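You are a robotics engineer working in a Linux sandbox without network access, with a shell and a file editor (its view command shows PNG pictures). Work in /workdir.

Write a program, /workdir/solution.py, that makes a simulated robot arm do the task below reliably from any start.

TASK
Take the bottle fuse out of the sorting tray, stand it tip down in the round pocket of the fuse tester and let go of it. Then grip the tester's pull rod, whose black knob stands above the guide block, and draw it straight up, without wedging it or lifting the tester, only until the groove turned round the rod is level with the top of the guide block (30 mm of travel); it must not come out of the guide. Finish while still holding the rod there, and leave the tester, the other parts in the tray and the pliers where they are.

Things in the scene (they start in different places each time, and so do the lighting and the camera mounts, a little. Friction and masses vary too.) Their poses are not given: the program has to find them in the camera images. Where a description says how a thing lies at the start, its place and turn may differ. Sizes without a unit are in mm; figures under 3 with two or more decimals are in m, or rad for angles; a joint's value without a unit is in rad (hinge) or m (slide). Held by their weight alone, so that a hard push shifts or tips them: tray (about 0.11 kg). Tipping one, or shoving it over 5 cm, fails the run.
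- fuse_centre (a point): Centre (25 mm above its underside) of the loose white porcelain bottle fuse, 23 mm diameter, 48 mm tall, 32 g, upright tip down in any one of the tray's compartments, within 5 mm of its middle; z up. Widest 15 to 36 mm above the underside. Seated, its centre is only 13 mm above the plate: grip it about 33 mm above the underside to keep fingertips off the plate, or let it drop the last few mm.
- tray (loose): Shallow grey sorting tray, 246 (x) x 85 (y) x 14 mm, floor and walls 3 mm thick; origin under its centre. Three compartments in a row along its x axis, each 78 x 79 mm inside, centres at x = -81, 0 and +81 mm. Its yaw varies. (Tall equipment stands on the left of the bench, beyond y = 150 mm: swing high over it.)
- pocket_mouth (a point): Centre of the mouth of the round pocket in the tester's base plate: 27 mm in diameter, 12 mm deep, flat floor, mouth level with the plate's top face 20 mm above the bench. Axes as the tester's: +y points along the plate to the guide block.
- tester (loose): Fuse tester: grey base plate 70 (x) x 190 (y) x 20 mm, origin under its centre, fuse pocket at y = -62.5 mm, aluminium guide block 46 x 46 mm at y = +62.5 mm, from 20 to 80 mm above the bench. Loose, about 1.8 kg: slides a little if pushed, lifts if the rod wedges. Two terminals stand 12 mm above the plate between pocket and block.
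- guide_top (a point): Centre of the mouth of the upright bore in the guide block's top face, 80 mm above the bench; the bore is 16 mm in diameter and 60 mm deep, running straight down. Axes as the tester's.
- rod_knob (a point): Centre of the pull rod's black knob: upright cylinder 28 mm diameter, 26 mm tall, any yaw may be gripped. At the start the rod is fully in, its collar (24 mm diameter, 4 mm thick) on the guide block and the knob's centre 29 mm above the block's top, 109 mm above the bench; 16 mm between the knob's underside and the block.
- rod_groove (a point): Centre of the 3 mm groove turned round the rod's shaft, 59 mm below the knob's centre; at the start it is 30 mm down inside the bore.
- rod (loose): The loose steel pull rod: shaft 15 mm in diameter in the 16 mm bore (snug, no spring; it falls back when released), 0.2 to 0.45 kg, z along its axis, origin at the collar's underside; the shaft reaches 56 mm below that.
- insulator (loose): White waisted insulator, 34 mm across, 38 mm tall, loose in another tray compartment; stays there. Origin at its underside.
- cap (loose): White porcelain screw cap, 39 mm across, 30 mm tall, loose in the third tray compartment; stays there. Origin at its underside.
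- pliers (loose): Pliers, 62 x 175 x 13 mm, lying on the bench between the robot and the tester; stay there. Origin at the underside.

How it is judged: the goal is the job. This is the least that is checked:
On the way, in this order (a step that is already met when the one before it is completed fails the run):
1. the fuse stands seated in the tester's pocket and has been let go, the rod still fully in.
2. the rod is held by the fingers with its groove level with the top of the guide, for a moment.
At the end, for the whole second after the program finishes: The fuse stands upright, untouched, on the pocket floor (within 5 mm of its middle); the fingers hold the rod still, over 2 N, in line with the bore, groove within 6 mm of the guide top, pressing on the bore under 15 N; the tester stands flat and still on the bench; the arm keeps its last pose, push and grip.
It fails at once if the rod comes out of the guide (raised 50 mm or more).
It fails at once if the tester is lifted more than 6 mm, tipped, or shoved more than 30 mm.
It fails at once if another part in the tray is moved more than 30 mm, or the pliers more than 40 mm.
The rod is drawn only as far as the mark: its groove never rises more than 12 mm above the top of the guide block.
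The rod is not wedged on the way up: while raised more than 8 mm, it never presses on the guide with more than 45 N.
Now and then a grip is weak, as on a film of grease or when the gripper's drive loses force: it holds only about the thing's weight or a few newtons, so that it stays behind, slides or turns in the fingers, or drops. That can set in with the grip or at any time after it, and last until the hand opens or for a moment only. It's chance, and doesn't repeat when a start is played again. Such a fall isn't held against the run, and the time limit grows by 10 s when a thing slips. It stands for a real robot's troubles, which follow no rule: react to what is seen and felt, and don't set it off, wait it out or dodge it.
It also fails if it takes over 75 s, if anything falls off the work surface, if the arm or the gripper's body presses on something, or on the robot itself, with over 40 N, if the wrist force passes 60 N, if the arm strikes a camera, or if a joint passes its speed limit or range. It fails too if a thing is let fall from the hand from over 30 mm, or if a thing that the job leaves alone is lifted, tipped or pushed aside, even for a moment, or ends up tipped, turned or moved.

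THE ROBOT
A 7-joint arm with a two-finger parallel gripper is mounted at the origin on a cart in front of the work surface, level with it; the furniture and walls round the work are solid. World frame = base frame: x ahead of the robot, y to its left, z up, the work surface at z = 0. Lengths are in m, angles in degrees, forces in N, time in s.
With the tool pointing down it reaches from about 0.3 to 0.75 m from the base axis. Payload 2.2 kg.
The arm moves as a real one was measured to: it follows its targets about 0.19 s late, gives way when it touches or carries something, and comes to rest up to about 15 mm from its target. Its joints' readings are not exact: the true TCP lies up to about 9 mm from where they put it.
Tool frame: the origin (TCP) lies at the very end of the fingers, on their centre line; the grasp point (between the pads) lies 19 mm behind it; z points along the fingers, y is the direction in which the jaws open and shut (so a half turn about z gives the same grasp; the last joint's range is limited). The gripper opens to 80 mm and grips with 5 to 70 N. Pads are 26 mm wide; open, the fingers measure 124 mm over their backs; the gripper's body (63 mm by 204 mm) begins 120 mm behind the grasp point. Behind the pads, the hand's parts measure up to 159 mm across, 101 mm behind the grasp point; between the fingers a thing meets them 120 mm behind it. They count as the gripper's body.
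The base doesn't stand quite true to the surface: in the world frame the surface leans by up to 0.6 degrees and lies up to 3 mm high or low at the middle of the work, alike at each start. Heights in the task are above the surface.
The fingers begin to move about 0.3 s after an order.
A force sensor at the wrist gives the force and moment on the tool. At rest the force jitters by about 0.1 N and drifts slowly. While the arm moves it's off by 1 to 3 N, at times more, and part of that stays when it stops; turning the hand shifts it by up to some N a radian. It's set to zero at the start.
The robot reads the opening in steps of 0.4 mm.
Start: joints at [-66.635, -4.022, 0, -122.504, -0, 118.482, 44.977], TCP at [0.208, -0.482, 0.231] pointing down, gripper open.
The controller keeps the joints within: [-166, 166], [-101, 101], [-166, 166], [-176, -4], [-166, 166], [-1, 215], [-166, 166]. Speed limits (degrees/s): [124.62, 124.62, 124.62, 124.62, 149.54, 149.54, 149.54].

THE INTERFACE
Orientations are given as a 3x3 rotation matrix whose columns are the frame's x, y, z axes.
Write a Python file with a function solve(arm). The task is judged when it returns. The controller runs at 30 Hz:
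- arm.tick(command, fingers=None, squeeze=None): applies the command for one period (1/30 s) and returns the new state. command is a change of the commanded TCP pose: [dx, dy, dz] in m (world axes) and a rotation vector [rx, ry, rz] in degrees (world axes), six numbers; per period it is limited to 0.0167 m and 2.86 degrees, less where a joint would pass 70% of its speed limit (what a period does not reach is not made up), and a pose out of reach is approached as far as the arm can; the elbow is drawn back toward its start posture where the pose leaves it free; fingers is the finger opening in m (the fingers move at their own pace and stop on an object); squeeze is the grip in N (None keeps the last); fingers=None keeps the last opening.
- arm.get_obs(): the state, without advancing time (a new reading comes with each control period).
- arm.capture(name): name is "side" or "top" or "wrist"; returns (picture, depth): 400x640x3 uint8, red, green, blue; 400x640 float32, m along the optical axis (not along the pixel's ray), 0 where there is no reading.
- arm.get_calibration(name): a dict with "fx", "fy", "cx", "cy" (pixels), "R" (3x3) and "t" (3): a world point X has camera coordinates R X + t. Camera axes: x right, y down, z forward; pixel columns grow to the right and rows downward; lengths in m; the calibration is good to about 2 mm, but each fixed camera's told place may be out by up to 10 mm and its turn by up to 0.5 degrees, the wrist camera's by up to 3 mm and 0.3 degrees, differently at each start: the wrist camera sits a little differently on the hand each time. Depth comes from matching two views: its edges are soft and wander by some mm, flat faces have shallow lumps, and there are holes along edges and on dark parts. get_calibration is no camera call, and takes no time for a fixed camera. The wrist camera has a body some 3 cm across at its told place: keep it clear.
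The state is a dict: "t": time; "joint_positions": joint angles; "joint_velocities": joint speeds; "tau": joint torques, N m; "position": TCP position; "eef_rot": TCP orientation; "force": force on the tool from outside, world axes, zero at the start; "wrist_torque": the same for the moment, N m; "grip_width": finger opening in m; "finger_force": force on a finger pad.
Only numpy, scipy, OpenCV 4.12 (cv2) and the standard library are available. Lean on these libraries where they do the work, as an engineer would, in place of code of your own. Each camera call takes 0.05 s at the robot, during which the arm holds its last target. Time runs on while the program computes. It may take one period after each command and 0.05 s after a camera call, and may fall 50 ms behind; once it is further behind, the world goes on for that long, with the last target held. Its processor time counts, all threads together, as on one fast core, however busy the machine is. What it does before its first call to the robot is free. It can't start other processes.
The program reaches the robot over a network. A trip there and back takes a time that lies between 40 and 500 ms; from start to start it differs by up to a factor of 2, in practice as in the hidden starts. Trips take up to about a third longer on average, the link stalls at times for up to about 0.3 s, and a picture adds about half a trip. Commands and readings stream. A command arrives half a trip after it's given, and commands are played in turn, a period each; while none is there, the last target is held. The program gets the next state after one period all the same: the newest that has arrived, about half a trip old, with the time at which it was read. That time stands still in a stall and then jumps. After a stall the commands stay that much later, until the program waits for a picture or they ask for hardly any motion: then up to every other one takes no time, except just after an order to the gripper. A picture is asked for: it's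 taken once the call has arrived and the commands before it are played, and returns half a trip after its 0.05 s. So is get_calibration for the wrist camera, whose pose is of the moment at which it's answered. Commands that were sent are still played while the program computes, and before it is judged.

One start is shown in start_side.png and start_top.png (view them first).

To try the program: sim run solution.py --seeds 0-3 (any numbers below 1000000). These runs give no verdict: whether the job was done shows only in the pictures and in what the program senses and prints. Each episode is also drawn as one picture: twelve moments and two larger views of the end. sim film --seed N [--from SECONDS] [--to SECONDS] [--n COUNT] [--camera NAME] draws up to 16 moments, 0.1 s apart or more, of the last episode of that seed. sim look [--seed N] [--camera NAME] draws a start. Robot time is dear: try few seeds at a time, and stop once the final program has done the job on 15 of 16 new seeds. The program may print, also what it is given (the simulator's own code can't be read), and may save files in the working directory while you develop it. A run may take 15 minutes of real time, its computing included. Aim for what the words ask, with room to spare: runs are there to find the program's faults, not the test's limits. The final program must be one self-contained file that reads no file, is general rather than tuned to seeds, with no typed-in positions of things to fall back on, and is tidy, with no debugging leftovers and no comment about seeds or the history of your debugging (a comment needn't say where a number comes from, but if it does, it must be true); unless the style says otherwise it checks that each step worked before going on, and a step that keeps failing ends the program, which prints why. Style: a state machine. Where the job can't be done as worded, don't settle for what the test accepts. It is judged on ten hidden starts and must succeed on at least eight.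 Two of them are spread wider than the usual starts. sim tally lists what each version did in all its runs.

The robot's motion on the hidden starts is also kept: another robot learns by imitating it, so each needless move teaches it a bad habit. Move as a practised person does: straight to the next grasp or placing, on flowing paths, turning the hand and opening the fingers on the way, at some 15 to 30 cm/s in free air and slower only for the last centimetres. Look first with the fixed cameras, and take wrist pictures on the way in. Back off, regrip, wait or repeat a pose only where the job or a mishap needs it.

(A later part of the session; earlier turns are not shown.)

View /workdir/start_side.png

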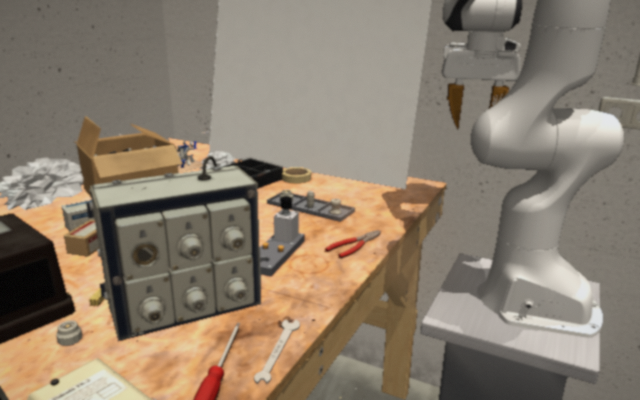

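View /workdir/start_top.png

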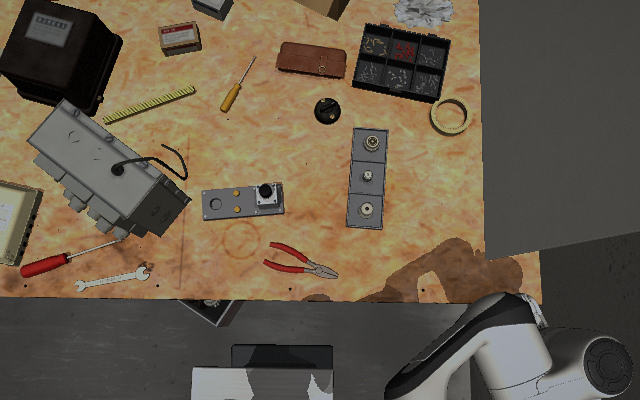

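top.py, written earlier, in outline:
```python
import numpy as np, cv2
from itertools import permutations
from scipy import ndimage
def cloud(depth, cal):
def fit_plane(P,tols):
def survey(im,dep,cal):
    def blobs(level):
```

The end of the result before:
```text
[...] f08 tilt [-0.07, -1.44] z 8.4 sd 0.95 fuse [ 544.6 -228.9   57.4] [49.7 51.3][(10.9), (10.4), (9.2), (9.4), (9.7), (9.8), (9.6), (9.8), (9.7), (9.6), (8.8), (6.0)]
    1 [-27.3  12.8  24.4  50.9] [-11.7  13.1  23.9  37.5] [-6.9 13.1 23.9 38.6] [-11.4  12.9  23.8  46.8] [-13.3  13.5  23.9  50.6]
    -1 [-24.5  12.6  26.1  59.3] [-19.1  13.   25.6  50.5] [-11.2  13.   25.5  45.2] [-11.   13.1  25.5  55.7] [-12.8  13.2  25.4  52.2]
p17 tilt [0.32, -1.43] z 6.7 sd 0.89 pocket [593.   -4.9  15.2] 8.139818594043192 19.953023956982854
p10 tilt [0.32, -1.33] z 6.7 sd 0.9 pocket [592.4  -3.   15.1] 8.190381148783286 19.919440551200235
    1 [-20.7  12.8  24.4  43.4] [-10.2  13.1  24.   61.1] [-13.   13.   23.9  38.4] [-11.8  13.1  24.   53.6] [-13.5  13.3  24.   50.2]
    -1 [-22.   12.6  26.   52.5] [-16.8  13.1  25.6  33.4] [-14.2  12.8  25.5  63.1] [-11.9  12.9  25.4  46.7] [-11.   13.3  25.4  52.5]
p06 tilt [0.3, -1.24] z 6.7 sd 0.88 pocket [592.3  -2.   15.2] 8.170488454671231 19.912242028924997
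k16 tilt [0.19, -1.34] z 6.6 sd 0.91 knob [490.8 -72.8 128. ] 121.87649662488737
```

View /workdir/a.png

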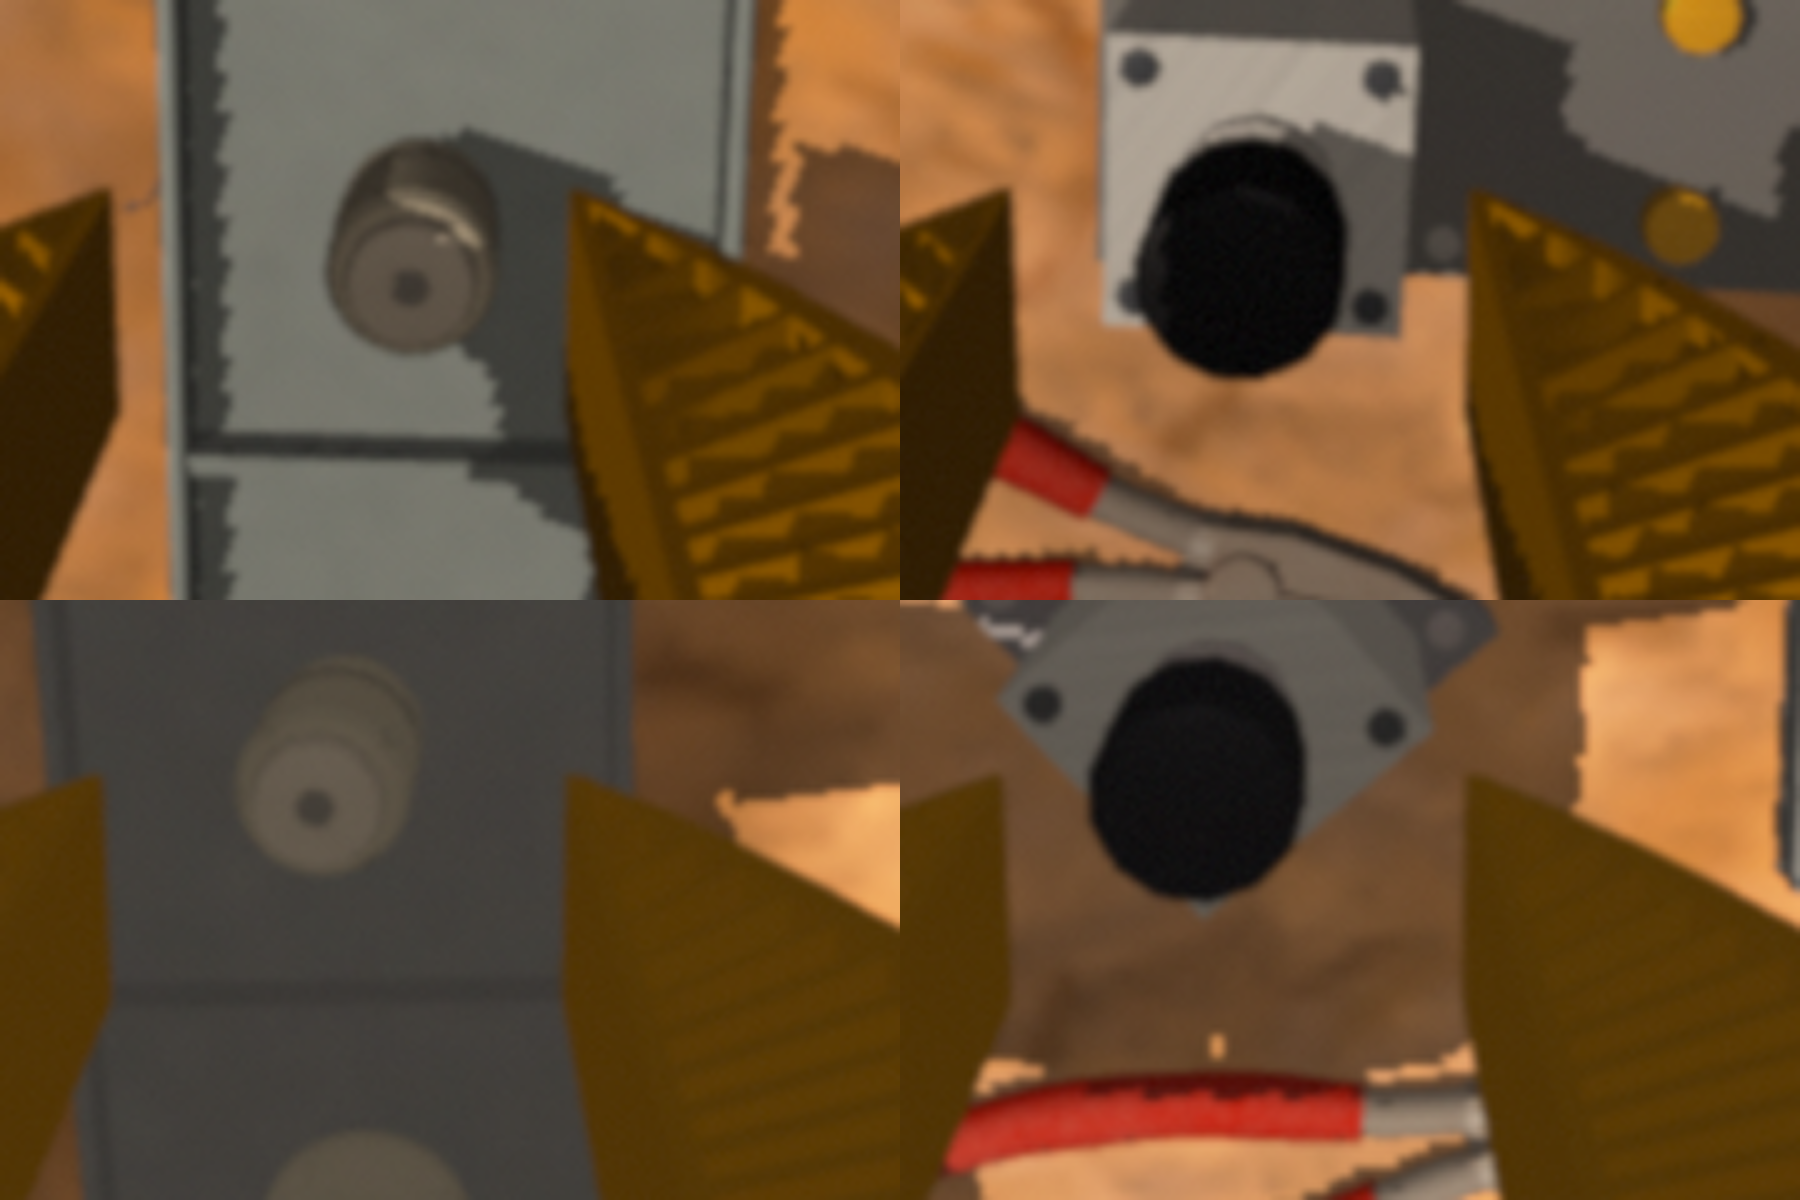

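```bash
cd /workdir; cat > v5.py <<'E'
import pickle,numpy as np
from top import cloud
np.set_printoptions(precision=2,suppress=True,linewidth=200)
def f(dep,c,o):
    T=((cloud(dep,c)-o['position'])@o['eef_rot'])[dep>0]; w=o['grip_width']/2
    out=[]
    for sg in(1,-1):
        F=T[(T[:,2]>-.06)&(T[:,2]<-.015)&(np.abs(T[:,0])<.02)]; y=F[:,1]*sg-w
        fr=np.median(F[(y>.004)&(y<.012),0]); m=(np.abs(y)<.005)&(F[:,0]<fr-.004)&(F[:,0]>fr-.016)
        G=T[(np.abs(T[:,0]-fr)<.002)&(np.abs(T[:,1]*sg-w-.001)<.005)&(T[:,2]<.02)]
        out+=[fr,np.median(y[m]),np.percentile(G[:,2],99.5)]
    print(np.array(out)*1000)
for k in range(6):
    d=pickle.load(open(f'data/s{k}.pkl','rb'));(im,dep),c=d['wrist'];f(dep,c,d['obs'])
d=pickle.load(open('data/e5457.pkl','rb'))
for n,(im,dep),a,b,c,e in d['pics']: f(dep,c,e)
for p,R,s in d['log'][60::12]: print(round(s['t'],1),s['force'],s['wrist_torque'],s['joint_positions'])
E
python3 v5.py
```

```text
[11.7  -0.98 -8.68 11.33  0.6  -7.45]
[ 9.91 -0.14 -7.53  9.56 -0.2  -7.44]
[10.53 -3.23 -8.01 10.19  2.83 -5.95]
[ 9.27 -0.55 -7.02  9.34  0.19 -5.98]
[13.75 -0.23 -6.62 13.65 -0.04 -5.73]
[12.57 -1.21 -5.97 12.11  0.56 -3.68]
[ 9.46 -0.86 -5.8   9.42  0.17 -5.42]
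[ 9.54 -0.79 -6.1   9.49  0.1  -5.38]
[ 9.55 -0.71 -6.41  9.47  0.16 -5.9 ]
[ 9.48 -0.81 -5.61  9.46  0.14 -5.58]
[ 9.48 -0.8  -5.49  9.55  0.16 -4.06]
[ 9.45 -0.8  -6.2   9.54  0.17 -5.58]
2.3 [0.04 1.87 0.07] [-0.08  0.01 -0.  ] [ -43.2     8.26   14.36 -118.22   -1.76  125.78   10.19]
2.8 [-0.04  2.57 -0.73] [-0.08 -0.02  0.  ] [ -39.38   13.26   14.57 -113.34   -2.98  125.78    5.15]
3.1 [-0.55  1.4   0.11] [-0.14  0.06 -0.01] [ -37.95   13.74   12.97 -112.68   -2.98  125.78    4.23]
3.8 [-0.43  1.79  0.42] [-0.11  0.05  0.  ] [ -35.96   13.75   10.95 -112.6    -2.99  125.78    4.05]
4.2 [-0.53  1.97  0.43] [-0.12  0.02  0.  ] [ -34.56   16.41    9.44 -113.03   -2.98  128.7     4.03]
4.6 [-0.37  1.41  0.07] [-0.12  0.03 -0.01] [ -33.24   19.99    7.98 -113.82   -2.98  132.65    4.03]
5.0 [-0.36  1.58  0.01] [-0.11  0.03 -0.01] [ -32.34   20.01    7.08 -113.82   -2.98  132.81    3.96]
5.8 [-0.45  1.71  0.24] [-0.12  0.03  0.  ] [ -31.39   20.01    6.08 -113.82   -2.98  132.85    3.85]
6.2 [-0.34  1.98 -0.17] [-0.08  0.02 -0.01] [ -30.53   20.01    5.41 -113.74   -2.98  132.89    3.84]
6.6 [-0.72  1.46 -0.18] [-0.08  0.02 -0.01] [ -29.71   20.02    4.74 -113.37   -2.98  132.89    3.84]
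7.0 [-0.33  1.8  -0.  ] [-0.07  0.02 -0.01] [ -29.23   20.04    4.2  -113.35   -2.98  132.89    3.84]
7.4 [-0.41  1.68 -0.04] [-0.08  0.02 -0.  ] [ -28.99   20.04    3.67 -113.35   -2.98  132.89    3.65]
7.8 [-0.6   1.76 -0.04] [-0.08  0.02  0.  ] [ -28.71   20.04    3.27 -113.4    -2.89  132.89    3.46]
8.2 [-0.69  1.48  0.02] [-0.1   0.02  0.  ] [ -28.26   20.04    2.98 -113.47   -2.73  132.89    3.43]
8.6 [-0.56  1.46 -0.44] [-0.07  0.01  0.01] [ -27.54   20.04    2.83 -113.71   -2.54  132.89    3.43]
9.0 [-0.61  1.64  0.06] [-0.08  0.01 -0.01] [ -27.24   20.04    2.58 -113.76   -2.44  132.89    3.43]
9.4 [-0.68  1.91  0.16] [-0.07  0.01 -0.01] [ -27.16   20.04    2.19 -113.76   -2.37  132.9     3.43]
9.8 [-0.55  1.62 -0.28] [-0.09  0.01  0.01] [ -27.16   20.04    1.72 -113.76   -2.26  132.92    3.1 ]
10.2 [-0.45  1.83  0.02] [-0.08  0.   -0.  ] [ -27.16   20.04    1.69 -113.75   -2.2   132.92    3.04]
10.6 [-0.27  1.84 -0.36] [-0.07  0.01 -0.  ] [ -27.16   19.89    1.65 -113.76   -2.15  132.92    2.98]
11.0 [-0.57  1.61 -0.02] [-0.07  0.02  0.01] [ -27.09   19.41    1.57 -113.76   -2.09  132.92    2.93]
11.4 [-0.35  1.67 -0.11] [-0.07  0.03  0.01] [ -27.     19.4     1.48 -113.75   -2.05  132.92    2.91]
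11.8 [-0.36  1.47  0.18] [-0.07  0.03  0.01] [ -26.92   19.41    1.4  -113.76   -2.02  132.92    2.89]
12.2 [-0.28  1.64  0.04] [-0.08  0.03  0.  ] [ -26.86   19.58    1.33 -113.79   -2.    132.92    2.87]
12.6 [-0.12  0.39 -0.94] [-0.06  0.03 -0.02] [ -26.83   18.74    1.28 -113.43   -1.98  132.18    2.85]
13.0 [-0.39  1.86  1.44] [-0.06  0.03 -0.01] [ -26.77   13.55    1.28 -110.59   -1.8   124.8     2.72]
13.4 [-0.68  1.11 -0.51] [-0.13  0.02 -0.  ] [ -25.44   12.78    1.28 -111.2    -1.58  124.18    2.79]
13.8 [-0.54  1.1  -0.39] [-0.08 -0.   -0.  ] [ -22.03    9.08    2.73 -116.1    -1.54  124.18    7.06]
14.2 [-0.79  1.54  0.28] [-0.03  0.    0.  ] [ -19.05    5.26    4.33 -120.93   -1.54  124.94   11.6 ]
14.6 [-0.57  1.6   0.12] [-0.09  0.01 -0.  ] [ -17.97    3.81    4.56 -122.75   -1.54  125.4    12.98]
15.3 [-0.49  1.85  0.06] [-0.07 -0.01  0.01] [ -17.66    3.8     4.21 -122.8    -1.54  125.45   12.99]
15.7 [-0.15  1.86  1.27] [-0.08  0.01 -0.01] [ -17.46    3.81    3.99 -123.75   -1.54  126.74   12.99]
16.1 [-1.68  1.91 -0.76] [-0.07  0.03  0.01] [ -17.01    7.21    3.51 -127.42   -1.54  133.91   13.09]
16.5 [-0.45  1.67  0.19] [-0.08  0.    0.  ] [ -16.65    8.73    3.12 -127.66   -1.54  135.47   13.1 ]
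17.3 [-0.56  1.76  0.05] [-0.08  0.    0.  ] [ -16.23    8.73    2.7  -127.66   -1.54  135.49   13.1 ]
17.7 [-0.43  0.98  0.28] [-0.08  0.   -0.  ] [ -16.08    9.09    2.54 -127.89   -1.54  136.35   13.1 ]
18.1 [-0.22  2.23 -0.37] [-0.08 -0.01 -0.  ] [ -15.82   12.31    2.25 -128.77   -1.54  140.27   13.12]
18.5 [-0.5   1.98  0.12] [-0.09  0.01 -0.  ] [ -15.63   12.83    2.05 -128.77   -1.54  140.75   13.12]
19.4 [-0.52  1.95  0.21] [-0.09  0.01 -0.  ] [ -15.42   12.83    1.84 -128.76   -1.54  140.76   13.12]
19.8 [-0.02  1.07 -0.46] [-0.07  0.03 -0.  ] [ -15.33   10.16    1.76 -127.83   -1.54  137.94   13.12]
20.2 [0.11 1.79 0.88] [-0.08  0.04 -0.  ] [ -15.17    3.77    1.69 -125.38   -1.44  129.76   13.12]
20.6 [-0.07  0.82 -1.3 ] [-0.15  0.   -0.01] [ -12.86    2.66    2.28 -126.55   -1.29  129.14   15.85]
21.0 [0.37 1.81 0.71] [0.01 0.03 0.  ] [  -8.34   -1.64    5.53 -131.54   -0.86  129.14   23.08]
21.4 [-0.53  1.93 -0.01] [-0.06  0.02 -0.  ] [  -6.8    -3.55    6.11 -133.53   -0.74  129.14   25.2 ]
```

```bash
cd /workdir; cat > solution.py <<'E'
"""Stand the bottle fuse in the tester's pocket, then draw the pull rod up to its groove.

The job is a state machine (class Job). The top camera gives the rough layout; one wrist
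picture on the way in to each grasp or placing gives the exact place, relative to the fingers.
Lengths are in m, angles in degrees, forces in N. A "height" is measured from the bench.
"""
from collections import deque
from itertools import permutations

import cv2
import numpy as np
from scipy import ndimage, optimize
from scipy.spatial.transform import Rotation

DT = 1 / 30
UP = np.array([0.0, 0.0, 1.0])

# The things.
FUSE_LENGTH = 0.048
FUSE_DIAMETER = 0.023
TRAY_FLOOR = 0.003
TRAY_PITCH = 0.081
PLATE_TOP = 0.020
POCKET_FLOOR = 0.008
POCKET_RADIUS = 0.0135
POCKET_TO_KNOB = 0.125
KNOB_TOP = 0.122
KNOB_DIAMETER = 0.028
ROD_TRAVEL = 0.030

# How they are handled.
FUSE_GRIP = 0.019       # fingertips above the fuse's underside
KNOB_GRIP = 0.028       # fingertips below the knob's top
FUSE_SQUEEZE = 25
KNOB_SQUEEZE = 35
LOOK_OPENING = 0.060
FUSE_OPENING = 0.044
KNOB_OPENING = 0.048
MAX_TRIES = 4

# The hand, as boxes (x from, x to, half width in y, start behind the fingertips).
HAND_BOXES = ((-0.020, 0.020, 0.080, 0.090), (-0.032, 0.032, 0.102, 0.139),
              (0.045, 0.085, 0.028, 0.165), (-0.075, 0.075, 0.075, 0.230))
FINGER_FRONT = 0.0115   # tool x of the fingers' ribbed face, as depth shows it


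class Failure(Exception):
    """The job can't go on."""


# ---------------------------------------------------------------- geometry

def turn(rotvec):
    return Rotation.from_rotvec(rotvec, degrees=True).as_matrix()


def rotvec(matrix):
    return Rotation.from_matrix(matrix).as_rotvec(degrees=True)


def align(a, b):
    """The smallest rotation that takes direction a to direction b."""
    return Rotation.align_vectors([b], [a])[0].as_matrix()


def pointing_down(yaw):
    return turn(yaw * UP) @ np.diag([1.0, -1.0, -1.0])


def heading(vector):
    return np.degrees(np.arctan2(vector[1], vector[0]))


def norm(vectors):
    return np.linalg.norm(vectors, axis=-1)


def ease(u):
    u = np.clip(u, 0, 1)
    return u * u * (3 - 2 * u)


def camera_points(depth, cal):
    v, u = np.nonzero(depth)
    z = depth[v, u]
    return np.c_[(u - cal["cx"]) / cal["fx"] * z, (v - cal["cy"]) / cal["fy"] * z, z]


def fit_bench(points):
    """Coefficients of z = a x + b y + c for the largest flat area near z = 0."""
    points = points[np.abs(points[:, 2]) < 0.04][::9]
    if len(points) < 300:
        raise Failure("the bench is not in view")
    rows = np.c_[points[:, :2], np.ones(len(points))]
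    samples = np.random.default_rng(0).integers(len(points), size=(60, 3))
    planes = (np.linalg.pinv(rows[samples]) @ points[samples, 2:])[..., 0]
    planes = planes[norm(planes[:, :2]) < 0.07]
    plane = planes[np.argmax((np.abs(planes @ rows.T - points[:, 2]) < 0.002).sum(1))]
    for tolerance in (0.004, 0.003, 0.002):
        near = np.abs(rows @ plane - points[:, 2]) < tolerance
        plane = np.linalg.lstsq(rows[near], points[near, 2], rcond=None)[0]
    return plane


# ---------------------------------------------------------------- top camera

class Survey:
    """Height map of the bench from the top camera."""

    CELL = 0.003
    LOW = np.array([0.28, -0.66])
    HIGH = np.array([0.85, 0.40])

    def __init__(self, arm):
        cal = arm.get_calibration("top")
        points = (camera_points(arm.capture("top")[1], cal) - cal["t"]) @ cal["R"]
        points = points[np.all((points[:, :2] > self.LOW) & (points[:, :2] < self.HIGH), axis=1)]
        plane = fit_bench(points)
        points[:, 2] -= points[:, :2] @ plane[:2] + plane[2]
        cells = ((points[:, :2] - self.LOW) / self.CELL).astype(int)
        grid = np.full(((self.HIGH - self.LOW) / self.CELL).astype(int) + 1, -1, np.float32)
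        np.maximum.at(grid, tuple(cells.T), points[:, 2].astype(np.float32))
        grid = np.where(grid < -0.5, cv2.dilate(grid, np.ones((3, 3))), grid)
        self.grid = cv2.medianBlur(grid.clip(0), 3)
        coarse = cv2.dilate(self.grid, np.ones((3, 3)))[::4, ::4]
        cells = np.argwhere(coarse > 0.012)
        solid = np.c_[self.place(4 * cells), coarse[tuple(cells.T)]]
        self.solid = solid[solid[:, 0] > 0.34]      # the arm itself stands nearer than this

    def place(self, cells):
        return self.LOW + (cells + 0.5) * self.CELL

    def height_at(self, xy):
        cells = np.moveaxis((xy - self.LOW) / self.CELL - 0.5, -1, 0)
        return ndimage.map_coordinates(self.grid, cells, order=1)

    def blobs(self, level):
        """(centre, diameter, height) of each thing that rises above level."""
        labels, _ = ndimage.label(self.grid > level)
        for label, box in enumerate(ndimage.find_objects(labels), 1):
            mask = labels[box] == label
            centre = np.argwhere(mask).mean(0) + [box[0].start, box[1].start]
            yield (self.place(centre), 2 * self.CELL * np.sqrt(mask.sum() / np.pi),
                   np.percentile(self.grid[box][mask], 90))

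    def find_tester(self):
        """(pocket, knob): the guide block, and the direction in which the plate runs from it."""
        x, y = np.meshgrid(np.arange(-0.048, 0.049, 0.004), np.arange(0.034, 0.171, 0.004))
        model = np.where((np.abs(x) < 0.035) & (y < 0.1575), PLATE_TOP, 0)
        model[np.hypot(x, y - POCKET_TO_KNOB) < POCKET_RADIUS] = POCKET_FLOOR
        fits = []
        for knob, diameter, height in self.blobs(0.06):
            if 0.035 < diameter < 0.08 and height < 0.14:
                for angle in np.radians(np.arange(0, 360, 2)):
                    along = np.array([np.cos(angle), np.sin(angle)])
                    xy = knob + y[..., None] * along + x[..., None] * [-along[1], along[0]]
                    misfit = np.abs(self.height_at(xy) - model).clip(max=0.02).mean()
                    fits.append((misfit, knob + POCKET_TO_KNOB * along, knob))
        misfit, pocket, knob = min(fits, key=lambda fit: fit[0], default=(1, None, None))
        return (pocket, knob) if misfit < 0.007 else None

    def find_fuse(self):
        """(fuse, tray yaw): of the three parts in a row, the fuse is the tall thin one."""
        parts = [b for b in self.blobs(0.022) if 0.014 < b[1] < 0.050 and 0.026 < b[2] < 0.062]
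        rows = [(abs(norm(a[0] - c[0]) - 2 * TRAY_PITCH) + norm(a[0] + c[0] - 2 * b[0]), (a, b, c))
                for a, b, c in permutations(parts, 3) if a[0][0] <= c[0][0]]
        misfit, row = min(rows, key=lambda fit: fit[0], default=(1, None))
        if misfit > 0.045:
            return None
        return max(row, key=lambda part: part[2] - part[1])[0], heading(row[2][0] - row[0][0])

    def highest_along(self, a, b, reach=0.06):
        """Height of the tallest thing within reach of the line from a to b."""
        step = b[:2] - a[:2]
        offset = self.solid[:, :2] - a[:2]
        along = (offset @ step / max(step @ step, 1e-9)).clip(0, 1)
        return self.solid[norm(offset - along[:, None] * step) < reach, 2].max(initial=0)

    def clearance(self, positions, rotations):
        """Least distance from the hand's body to the tall things, over the given poses."""
        tall = self.solid[self.solid[:, 2] > 0.14]
        least = 1.0
        for position, rotation in zip(positions, rotations):
            x, y, z = ((tall - position) @ rotation).T
            for back, front, half, behind in HAND_BOXES:
                gaps = np.c_[np.maximum(back - x, x - front), np.abs(y) - half, z + behind]
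                least = norm(gaps.clip(0)).min(initial=least)
        return least


# ---------------------------------------------------------------- motion

def duration(distance, speed):
    """Time for an eased stroke at a given mean speed, and with gentle acceleration."""
    return max(distance / speed, np.sqrt(5 * distance), DT)


def stroke_path(points, start_rotation, end_rotation, speed=0.19, bow=0.0):
    """Poses, one per period, along eased strokes that overlap so that corners are rounded.

    The hand turns during the longest level stroke, which can be bowed toward +y.
    """
    steps = np.diff(points, axis=0)
    spin = rotvec(end_rotation @ start_rotation.T)
    main = np.argmax(norm(steps[:, :2]) + 1e-3 * norm(steps))
    spans = [duration(norm(step), speed) for step in steps]
    spans[main] = max(spans[main], norm(spin) / 50)
    starts = [0.0]
    for before, after in zip(spans, spans[1:]):
        starts.append(starts[-1] + before - min(0.4, before / 2, after / 2))
    times = np.arange(DT, starts[-1] + spans[-1] + DT, DT)
    progress = ease((times[:, None] - starts) / spans)
    positions = points[0] + progress @ steps
    positions[:, 1] += bow * np.sin(np.pi * progress[:, main])
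    return positions, turn(progress[:, main, None] * spin) @ start_rotation


class Hand:
    """Follows reference poses, and trims out the arm's sag and friction on the way."""

    def __init__(self, arm):
        self.arm = arm
        self.state = arm.get_obs()
        self.goal, self.goal_rotation = self.position, self.rotation
        self.sent, self.sent_rotation = self.position, self.rotation
        self.trail = deque([(self.goal, self.goal_rotation)] * 16, maxlen=16)
        self.recent = deque([self.state] * 4, maxlen=4)
        self.trim, self.trim_turn = np.zeros(3), np.zeros(3)
        self.order = {}

    @property
    def position(self):
        return np.array(self.state["position"])

    @property
    def rotation(self):
        return np.array(self.state["eef_rot"])

    @property
    def width(self):
        return self.state["grip_width"]

    @property
    def force(self):
        return np.mean([state["force"] for state in self.recent], axis=0)

    @property
    def speed(self):
        first, last = self.recent[0], self.recent[-1]
        return norm(last["position"] - first["position"]) / max(last["t"] - first["t"], DT)

    def fingers(self, opening, squeeze=None):
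        """Send a gripper order with the next period."""
        self.order = {"fingers": opening, "squeeze": squeeze}

    def update_trim(self):
        """Integrate the distance to the stretch of reference that the lagging arm should be on."""
        points = np.array([pose[0] for pose in self.trail])
        rotations = np.array([pose[1] for pose in self.trail])
        pace = norm(points[-1] - points[0]) / (len(points) * DT)
        gain = 2.6 * DT / (1 + (pace / 0.09) ** 2)
        steps = np.diff(points[:-3], axis=0)
        errors = points[:-4] - self.position
        along = (-(errors * steps).sum(1) / np.maximum((steps * steps).sum(1), 1e-12)).clip(0, 1)
        error = min(errors + along[:, None] * steps, key=norm)
        error_turn = min(rotvec(rotations[:-3] @ self.rotation.T), key=norm)
        self.trim = (self.trim + gain * error.clip(-0.005, 0.005)).clip(-0.018, 0.018)
        self.trim_turn = (self.trim_turn + 0.8 * gain * error_turn.clip(-1, 1)).clip(-3, 3)

    def step(self, goal=None, rotation=None):
        """One control period toward the given pose, or holding the last one."""
        if goal is not None:
            self.goal, self.goal_rotation = goal, rotation
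        self.trail.append((self.goal, self.goal_rotation))
        target = self.goal + self.trim
        target_rotation = turn(self.trim_turn) @ self.goal_rotation
        command = np.r_[target - self.sent, rotvec(target_rotation @ self.sent_rotation.T)]
        self.state = self.arm.tick(command, **self.order)
        self.sent, self.sent_rotation, self.order = target, target_rotation, {}
        if self.state["t"] > self.recent[-1]["t"]:
            self.recent.append(self.state)
            self.update_trim()

    def follow(self, path, stop=lambda: False):
        """Run through the poses. False if stop() cut the move short."""
        for pose in zip(*path):
            self.step(*pose)
            if stop():
                return False
        return True

    def line(self, goal, rotation, speed, stop=lambda: False):
        path = stroke_path(np.array([self.goal, goal]), self.goal_rotation, rotation, speed)
        return self.follow(path, stop)

    def wait(self, done, seconds):
        """Hold the reference until done(). False if that takes too long."""
        for _ in range(round(seconds / DT)):
            if done():
                return True
            self.step()
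        return done()

    def within(self, level, vertical):
        error = self.goal - self.position
        return norm(error[:2]) < level and abs(error[2]) < vertical

    def stay(self):
        """Make the present pose the reference."""
        self.goal = self.position
        self.trail.extend([(self.goal, self.goal_rotation)] * len(self.trail))

    def close_on(self, diameter, squeeze):
        """Close the fingers. True if they hold something of that size."""
        self.fingers(0.0, squeeze)

        def closed():
            widths = [state["grip_width"] for state in self.recent]
            return np.ptp(widths) < 0.0005 and self.width < diameter + 0.008

        self.wait(closed, 1.8)
        return self.holds(diameter)

    def holds(self, diameter):
        return abs(self.width - diameter) < 0.003

    def open_to(self, opening):
        """Open the fingers. True once they are nearly there."""
        self.fingers(opening)
        return self.wait(lambda: self.width > opening - 0.006, 1.8)


# ---------------------------------------------------------------- wrist camera

class WristCamera:
    """Takes depth pictures, corrected for the camera's seat and for the hand's true tilt."""

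    def __init__(self, hand):
        self.hand = hand
        self.cal = hand.arm.get_calibration("wrist")
        self.mount = hand.rotation.T @ self.cal["R"].T
        self.seat = hand.rotation.T @ (-self.cal["R"].T @ self.cal["t"] - hand.position)
        self.seat_checked = False
        self.level = np.eye(3)      # true orientation = level @ reported orientation

    def check_seat(self, points):
        """Shift the camera's told place until the open fingers appear where they are."""
        x, y, z = points.T
        shanks = (z > -0.06) & (z < -0.015) & (np.abs(x) < 0.02)
        fronts, middles = [], []
        for side in (1, -1):
            outward = side * y - self.hand.width / 2
            front = np.median(x[shanks & (outward > 0.004) & (outward < 0.012)])
            pad = shanks & (np.abs(outward) < 0.006) & (np.abs(x - front + 0.010) < 0.006)
            fronts.append(front)
            middles.append(np.median(y[pad]))
        shift = np.array([FINGER_FRONT - np.mean(fronts), -np.mean(middles), 0])
        self.seat_checked = True
        return np.nan_to_num(shift).clip(-0.005, 0.005)

    def look(self):
        hand = self.hand
        hand.wait(lambda: hand.speed < 0.02 and hand.within(0.02, 0.02), 1.0)
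        picture, depth = hand.arm.capture("wrist")
        hand.state = hand.arm.get_obs()
        points = camera_points(depth, self.cal) @ self.mount.T
        if not self.seat_checked:
            self.seat += self.check_seat(points + self.seat)
        points += self.seat
        plane = fit_bench(points @ (self.level @ hand.rotation).T + hand.position)
        normal = np.r_[-plane[:2], 1] / np.hypot(1, norm(plane[:2]))
        self.level = align(normal, UP) @ self.level
        hand_height = normal[2] * (hand.position[2] - plane @ np.r_[hand.position[:2], 1])
        return View(points, self.seat, np.r_[hand.position[:2], hand_height],
                    self.level @ hand.rotation, hand.position[2] - hand_height, hand.width)


class View:
    """A wrist picture as points whose z is the height above the bench."""

    def __init__(self, tool_points, seat, position, rotation, bench_z, width):
        self.position, self.rotation, self.bench_z = position, rotation, bench_z
        x, y, z = tool_points.T
        finger = (z < 0.006) & (np.abs(y) > width / 2 - 0.002) & (np.abs(x) < 0.03)
        self.points = tool_points[~finger] @ rotation.T + position
        self.eye = rotation @ seat + position

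    def near(self, xy, radius):
        return self.points[norm(self.points[:, :2] - xy) < radius]

    def onto(self, points, height):
        """Where the points' lines of sight cross the given height."""
        rays = points - self.eye
        return self.eye[:2] + rays[:, :2] * ((height - self.eye[2]) / rays[:, 2:])

    def find_top(self, guess, reach, low, high):
        """Centre of the top face of an upright round thing, between heights low and high."""
        points = self.near(guess, reach)
        points = points[(points[:, 2] > low - 0.004) & (points[:, 2] < high + 0.004)]
        if len(points) < 80:
            return None
        height = np.percentile(points[:, 2], 80)
        face = points[np.abs(points[:, 2] - height) < 0.0025]
        face = face[norm(face[:, :2] - np.median(face[:, :2], axis=0)) < 0.022]
        if len(face) < 60 or not low < height < high:
            return None
        height = np.median(face[:, 2])
        return np.r_[self.onto(face, height).mean(0), height]

    def find_pocket(self, guess):
        """Centre of the pocket's mouth: the disc through which the view goes below the plate."""
        points = self.near(guess, 0.05)
        points = points[points[:, 2] < PLATE_TOP + 0.003]
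        xy = self.onto(points, PLATE_TOP)
        floor = np.abs(points[:, 2] - POCKET_FLOOR) < 0.002
        votes, xs, ys = np.histogram2d(*(xy[floor] - guess).T, bins=50, range=[(-0.05, 0.05)] * 2)
        votes = ndimage.gaussian_filter(votes, 3)
        i, j = np.unravel_index(votes.argmax(), votes.shape)
        centre = guess + [xs[i] + 0.001, ys[j] + 0.001]
        close = norm(xy - centre) < 0.024
        xy, sunk = xy[close], points[close, 2] < PLATE_TOP - 0.004
        if sunk.sum() < 150:
            return None

        def misfit(shift):
            inside = (POCKET_RADIUS - 0.0005 - norm(xy - centre - shift / 1000)) / 0.001
            return 0.5 + 0.5 * np.tanh(inside) - sunk

        fit = optimize.least_squares(misfit, np.zeros(2))
        return centre + fit.x / 1000 if np.mean(fit.fun ** 2) < 0.08 else None


# ---------------------------------------------------------------- the job

class Job:
    """The state machine. Each state does one step, checks it, and returns the next state."""

    def __init__(self, arm):
        self.hand = Hand(arm)
        self.camera = WristCamera(self.hand)
        self.setbacks = {}
        self.bench_z = 0.0
        self.yaw = heading(self.hand.rotation[:, 0])

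    def run(self):
        state = self.survey
        while state:
            state = state()

    def setback(self, reason, next_state):
        print(f"{self.hand.state['t']:.1f} s: {reason}")
        self.setbacks[reason] = self.setbacks.get(reason, 0) + 1
        if self.setbacks[reason] >= MAX_TRIES:
            raise Failure(f"{reason}, {MAX_TRIES} times")
        return next_state

    # Helpers that turn true poses over the bench into the arm's own terms.

    def look(self):
        view = self.camera.look()
        self.bench_z = view.bench_z
        return view

    def spot(self, xy, height):
        return np.r_[xy, height + self.bench_z]

    def upright(self, yaw):
        return self.camera.level.T @ pointing_down(yaw)

    def route(self, goal, rotation, hang=0.0, bow=0.0):
        """Path up, over whatever is in the way, and down to the goal."""
        start = self.hand.goal
        cruise = self.map.highest_along(start, goal) + self.bench_z + hang + 0.022
        points = [start]
        if norm(goal[:2] - start[:2]) > 0.03:
            if start[2] < cruise:
                points.append(np.r_[start[:2], max(cruise, goal[2])])
            if goal[2] < cruise - 0.01:
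                points.append(np.r_[goal[:2], cruise])
        return stroke_path(np.array(points + [goal]), self.hand.goal_rotation, rotation, bow=bow)

    def pick_yaw(self, xy, height, wanted):
        """The yaw nearest the wanted one that keeps clear of tall things and of joint 7's limits."""
        def cost(yaw):
            gap = self.map.clearance([self.spot(xy, height)], [pointing_down(yaw)])
            return abs(yaw - wanted) + 6000 * max(0, 0.04 - gap)

        yaws = wanted + np.arange(-120, 121, 15)
        return min((yaw for yaw in yaws if -100 < yaw - heading(xy) < 150), key=cost)

    def travel(self, goal, rotation, hang=0.0, stop=lambda: False):
        for bow in (0.0, 0.03, 0.06, 0.09):
            path = self.route(goal, rotation, hang, bow)
            if goal[1] > -0.2 or self.map.clearance(path[0][::6], path[1][::6]) > 0.035:
                break
        return self.hand.follow(path, stop)

    def descend(self, goal, rotation, speed, level, vertical, limit=6.0):
        """Move down to the goal and settle there. False if something is met on the way."""
        hand = self.hand
        rest = hand.force

        def met():
            return hand.force[2] - rest[2] > limit

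        if hand.line(goal, rotation, speed, met):
            hand.wait(lambda: met() or hand.within(level, vertical), 1.5)
        if met():
            hand.stay()
            return False
        return True

    # The states.

    def survey(self):
        self.map = Survey(self.hand.arm)
        tester, fuse = self.map.find_tester(), self.map.find_fuse()
        if tester is None or fuse is None:
            return self.setback("the top camera doesn't show both tester and fuse", self.survey)
        self.pocket, self.knob = tester
        self.fuse, tray_yaw = fuse
        self.yaw = self.pick_yaw(self.fuse, FUSE_GRIP, (tray_yaw + 90) % 180 - 90)
        return self.approach_fuse

    def approach_fuse(self):
        self.hand.fingers(LOOK_OPENING)
        self.travel(self.spot(self.fuse, 0.090), self.upright(self.yaw))
        top = self.look().find_top(self.fuse, 0.04, 0.045, 0.060)
        if top is None:
            raise Failure("no standing fuse")
        self.fuse, self.fuse_height = top[:2], top[2]
        return self.grasp_fuse

    def grasp_fuse(self):
        hand = self.hand
        hand.fingers(FUSE_OPENING)
        goal = self.spot(self.fuse, self.fuse_height - FUSE_LENGTH + FUSE_GRIP)
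        if not self.descend(goal, self.upright(self.yaw), 0.09, 0.0015, 0.002):
            return self.setback("the fingers met something beside the fuse", self.approach_fuse)
        if not hand.close_on(FUSE_DIAMETER, FUSE_SQUEEZE):
            hand.open_to(FUSE_OPENING)
            return self.setback("the fingers missed the fuse", self.approach_fuse)
        return self.carry_fuse

    def carry_fuse(self):
        hand = self.hand
        self.yaw = self.pick_yaw(self.pocket, POCKET_FLOOR + FUSE_GRIP, self.yaw)
        rotation = self.upright(self.yaw)
        goal = self.spot(self.pocket, 0.078) - 0.016 * rotation[:, 0]
        if not self.travel(goal, rotation, FUSE_GRIP, lambda: not hand.holds(FUSE_DIAMETER)):
            raise Failure("slip")
        return self.aim_fuse

    def aim_fuse(self):
        view = self.look()
        pocket = view.find_pocket(self.pocket)
        top_height = view.position[2] - FUSE_GRIP + FUSE_LENGTH
        top = view.find_top(view.position[:2], 0.02, top_height - 0.012, top_height + 0.008)
        if pocket is None or top is None:
            raise Failure("no pocket or fuse")
        self.knob = self.knob + pocket - self.pocket
        self.pocket = pocket
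        self.tip = view.rotation.T @ (top - view.position) + [0, 0, FUSE_LENGTH]
        return self.insert_fuse

    def insert_fuse(self):
        hand = self.hand
        rotation = self.upright(self.yaw)
        seated = self.spot(self.pocket, POCKET_FLOOR) - pointing_down(self.yaw) @ self.tip
        if self.descend(seated + 0.016 * UP, rotation, 0.09, 0.002, 0.006, 3.0):
            self.descend(seated, rotation, 0.03, 0.002, 0.001, 2.5)
        if hand.position[2] > seated[2] + 0.004:
            return self.setback("the fuse stopped short of the pocket's floor", self.carry_fuse)
        return self.release_fuse

    def release_fuse(self):
        if not self.hand.open_to(FUSE_OPENING):
            return self.setback("the fingers didn't open", self.release_fuse)
        height = POCKET_FLOOR + FUSE_LENGTH
        top = self.look().find_top(self.pocket, 0.03, height - 0.004, height + 0.003)
        if top is None or norm(top[:2] - self.pocket) > 0.005:
            raise Failure("not seated")
        return self.approach_knob

    def approach_knob(self):
        self.hand.fingers(LOOK_OPENING)
        self.yaw = self.pick_yaw(self.knob, KNOB_TOP - KNOB_GRIP, self.yaw)
        self.travel(self.spot(self.knob, KNOB_TOP + 0.028), self.upright(self.yaw))
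        top = self.look().find_top(self.knob, 0.04, KNOB_TOP - 0.006, KNOB_TOP + 0.006)
        if top is None:
            raise Failure("no knob")
        self.knob = top[:2]
        return self.grasp_knob

    def grasp_knob(self):
        hand = self.hand
        hand.fingers(KNOB_OPENING)
        goal = self.spot(self.knob, KNOB_TOP - KNOB_GRIP)
        if not self.descend(goal, self.upright(self.yaw), 0.08, 0.001, 0.002):
            return self.setback("the fingers met something beside the knob", self.approach_knob)
        if not hand.close_on(KNOB_DIAMETER, KNOB_SQUEEZE):
            hand.open_to(KNOB_OPENING)
            return self.setback("the fingers missed the knob", self.approach_knob)
        return self.draw_rod

    def draw_rod(self):
        hand = self.hand
        goal = np.r_[hand.goal[:2], hand.position[2] + ROD_TRAVEL]
        hand.line(goal, hand.goal_rotation, 0.03)
        hand.wait(lambda: hand.within(0.002, 0.001), 1.5)
        return self.check_rod

    def check_rod(self):
        top = self.look().find_top(self.knob, 0.03, KNOB_TOP - 0.006, KNOB_TOP + 0.045)
        print("rod", top[2] - KNOB_TOP)
        return None


def solve(arm):
    try:
        Job(arm).run()
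    except Failure as failure:
        print(f"Stopped: {failure}")
E
cat > tail.py <<'E'


# ---- development wrapper
import pickle, os
np.set_printoptions(precision=2, suppress=True, linewidth=200)
_solve = solve
class _Arm:
    def __init__(s, a): s.a=a; s.log=[]; s.pics=[]; s.cal={}; s.job=None; s.name=''
    def get_obs(s): return s.a.get_obs()
    def get_calibration(s,n): s.cal[n]=s.a.get_calibration(n); return s.cal[n]
    def capture(s,n):
        r=s.a.capture(n); s.pics.append(dict(cam=n,name=s.name,im=r[0],dep=r[1],obs=s.a.get_obs())); return r
    def tick(s,c,**k):
        r=s.a.tick(c,**k); h=s.job.hand
        s.log.append(dict(r,name=s.name,goal=h.goal,grot=h.goal_rotation,trim=h.trim,tt=h.trim_turn,k=k)); return r
def _run(self):
    A=self.hand.arm; A.job=self
    state=self.survey; out=[]
    try:
        while state:
            A.name=state.__name__; out.append('%s@%.1f'%(A.name,self.hand.state['t']))
            state=state()
    finally: print(' '.join(out),'end@%.1f'%self.hand.state['t'])
Job.run=_run
_look=WristCamera.look
def _l(self,*a,**k):
    v=_look(self,*a,**k); self.hand.arm.pics[-1].update(seat=self.seat.copy(),mount=self.mount,position=v.position,rotation=v.rotation,bench_z=v.bench_z,level=self.level); return v
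WristCamera.look=_l
def _wrap(n):
    f=getattr(View,n)
    def g(self,*a,**k):
        r=f(self,*a,**k); print('  ',n,'guess',np.array(a[0])*1000,'->',r*1000 if isinstance(r,np.ndarray) else r,'hand',self.position*1000); return r
    setattr(View,n,g)
for _n in dir(View):
    if _n.startswith('find_'): _wrap(_n)
def solve(arm):
    A=_Arm(arm)
    try: _solve(A)
    finally:
        for i in range(HOLD): A.name='after'; A.tick(np.zeros(6))
        tag='r%05d'%(int(A.pics[0]['dep'].sum()*100)%100000); print(tag)
        pickle.dump(dict(log=A.log,pics=A.pics,cal=A.cal),open('data/%s.pkl'%tag,'wb'))
HOLD=15
E
cat > lg.py <<'E'
import pickle,numpy as np,sys
from scipy.spatial.transform import Rotation as Rot
np.set_printoptions(precision=1,suppress=True,linewidth=220,formatter={'float':lambda x:'%5.1f'%x})
d=pickle.load(open('data/%s.pkl'%sys.argv[1],'rb'));a,b,n=float(sys.argv[2]),float(sys.argv[3]),int(sys.argv[4])
for s in d['log'][::n]:
    if a<=s['t']<=b: print('%5.2f %-8s'%(s['t'],s['name'][:8]),'z%5.1f'%(s['position'][2]*1000),'e',(s['position']-s['goal'])*1000,Rot.from_matrix(s['eef_rot']@s['grot'].T).as_rotvec(degrees=True),'tr',s['trim']*1000,'F',s['force'],'M',s['wrist_torque']*10,'w%.1f f%.1f'%(s['grip_width']*1000,s['finger_force']))
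E
cat solution.py tail.py > dev.py; sim run dev.py --seeds 0-1
```

```text
seed 0: ran (22.12 s, 0.06 s of it while the program computed)
  peaks (forces smoothed over 0.04 s; joint_speed as a share of its limit): {'wrist_N': 1.15, 'joint_speed': 0.3}
  printed:
       find_top guess [ 353.8  -293.64] -> [ 354.74 -298.77   50.27] hand [ 351.28 -293.43   83.77]
    5.5 s: the fingers missed the fuse
       find_top guess [ 354.74 -298.77] -> [ 355.43 -297.74   50.3 ] hand [ 354.34 -301.85   89.34]
    10.3 s: the fingers missed the fuse
       find_top guess [ 355.43 -297.74] -> [ 354.28 -296.88   50.36] hand [ 357.84 -300.84   90.98]
    15.1 s: the fingers missed the fuse
       find_top guess [ 354.28 -296.88] -> [ 354.73 -296.53   50.25] hand [ 355.3  -299.94   92.49]
    20.2 s: the fingers missed the fuse
    survey@0.0 approach_fuse@0.0 grasp_fuse@2.4 approach_fuse@5.5 grasp_fuse@6.8 approach_fuse@10.3 grasp_fuse@11.6 approach_fuse@15.1 grasp_fuse@16.4 end@20.2
    Stopped: the fingers missed the fuse, 4 times
    r31136
seed 1: ran (22.46 s, 0.12 s of it while the program computed)
  peaks (forces smoothed over 0.04 s; joint_speed as a share of its limit): {'wrist_N': 3.19, 'joint_speed': 0.19}
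  printed:
       find_top guess [ 451.03 -221.32] -> [ 460.46 -238.62   50.45] hand [ 447.76 -217.58   83.06]
    5.7 s: the fingers missed the fuse
       find_top guess [ 460.46 -238.62] -> [ 459.03 -239.03   50.3 ] hand [ 459.84 -239.27   89.63]
    10.6 s: the fingers missed the fuse
       find_top guess [ 459.03 -239.03] -> [ 458.95 -239.94   50.35] hand [ 462.71 -241.12   90.45]
    15.5 s: the fingers missed the fuse
       find_top guess [ 458.95 -239.94] -> [ 458.49 -240.47   50.32] hand [ 461.55 -241.97   91.5 ]
    20.5 s: the fingers missed the fuse
    survey@0.0 approach_fuse@0.0 grasp_fuse@3.0 approach_fuse@5.7 grasp_fuse@7.0 approach_fuse@10.6 grasp_fuse@11.9 approach_fuse@15.5 grasp_fuse@16.9 end@20.5
    Stopped: the fingers missed the fuse, 4 times
    r73620
seed 0 drawn, picture: /workdir/pics/film_10_0.png
seed 1 drawn, picture: /workdir/pics/film_10_1.png
2 run
```

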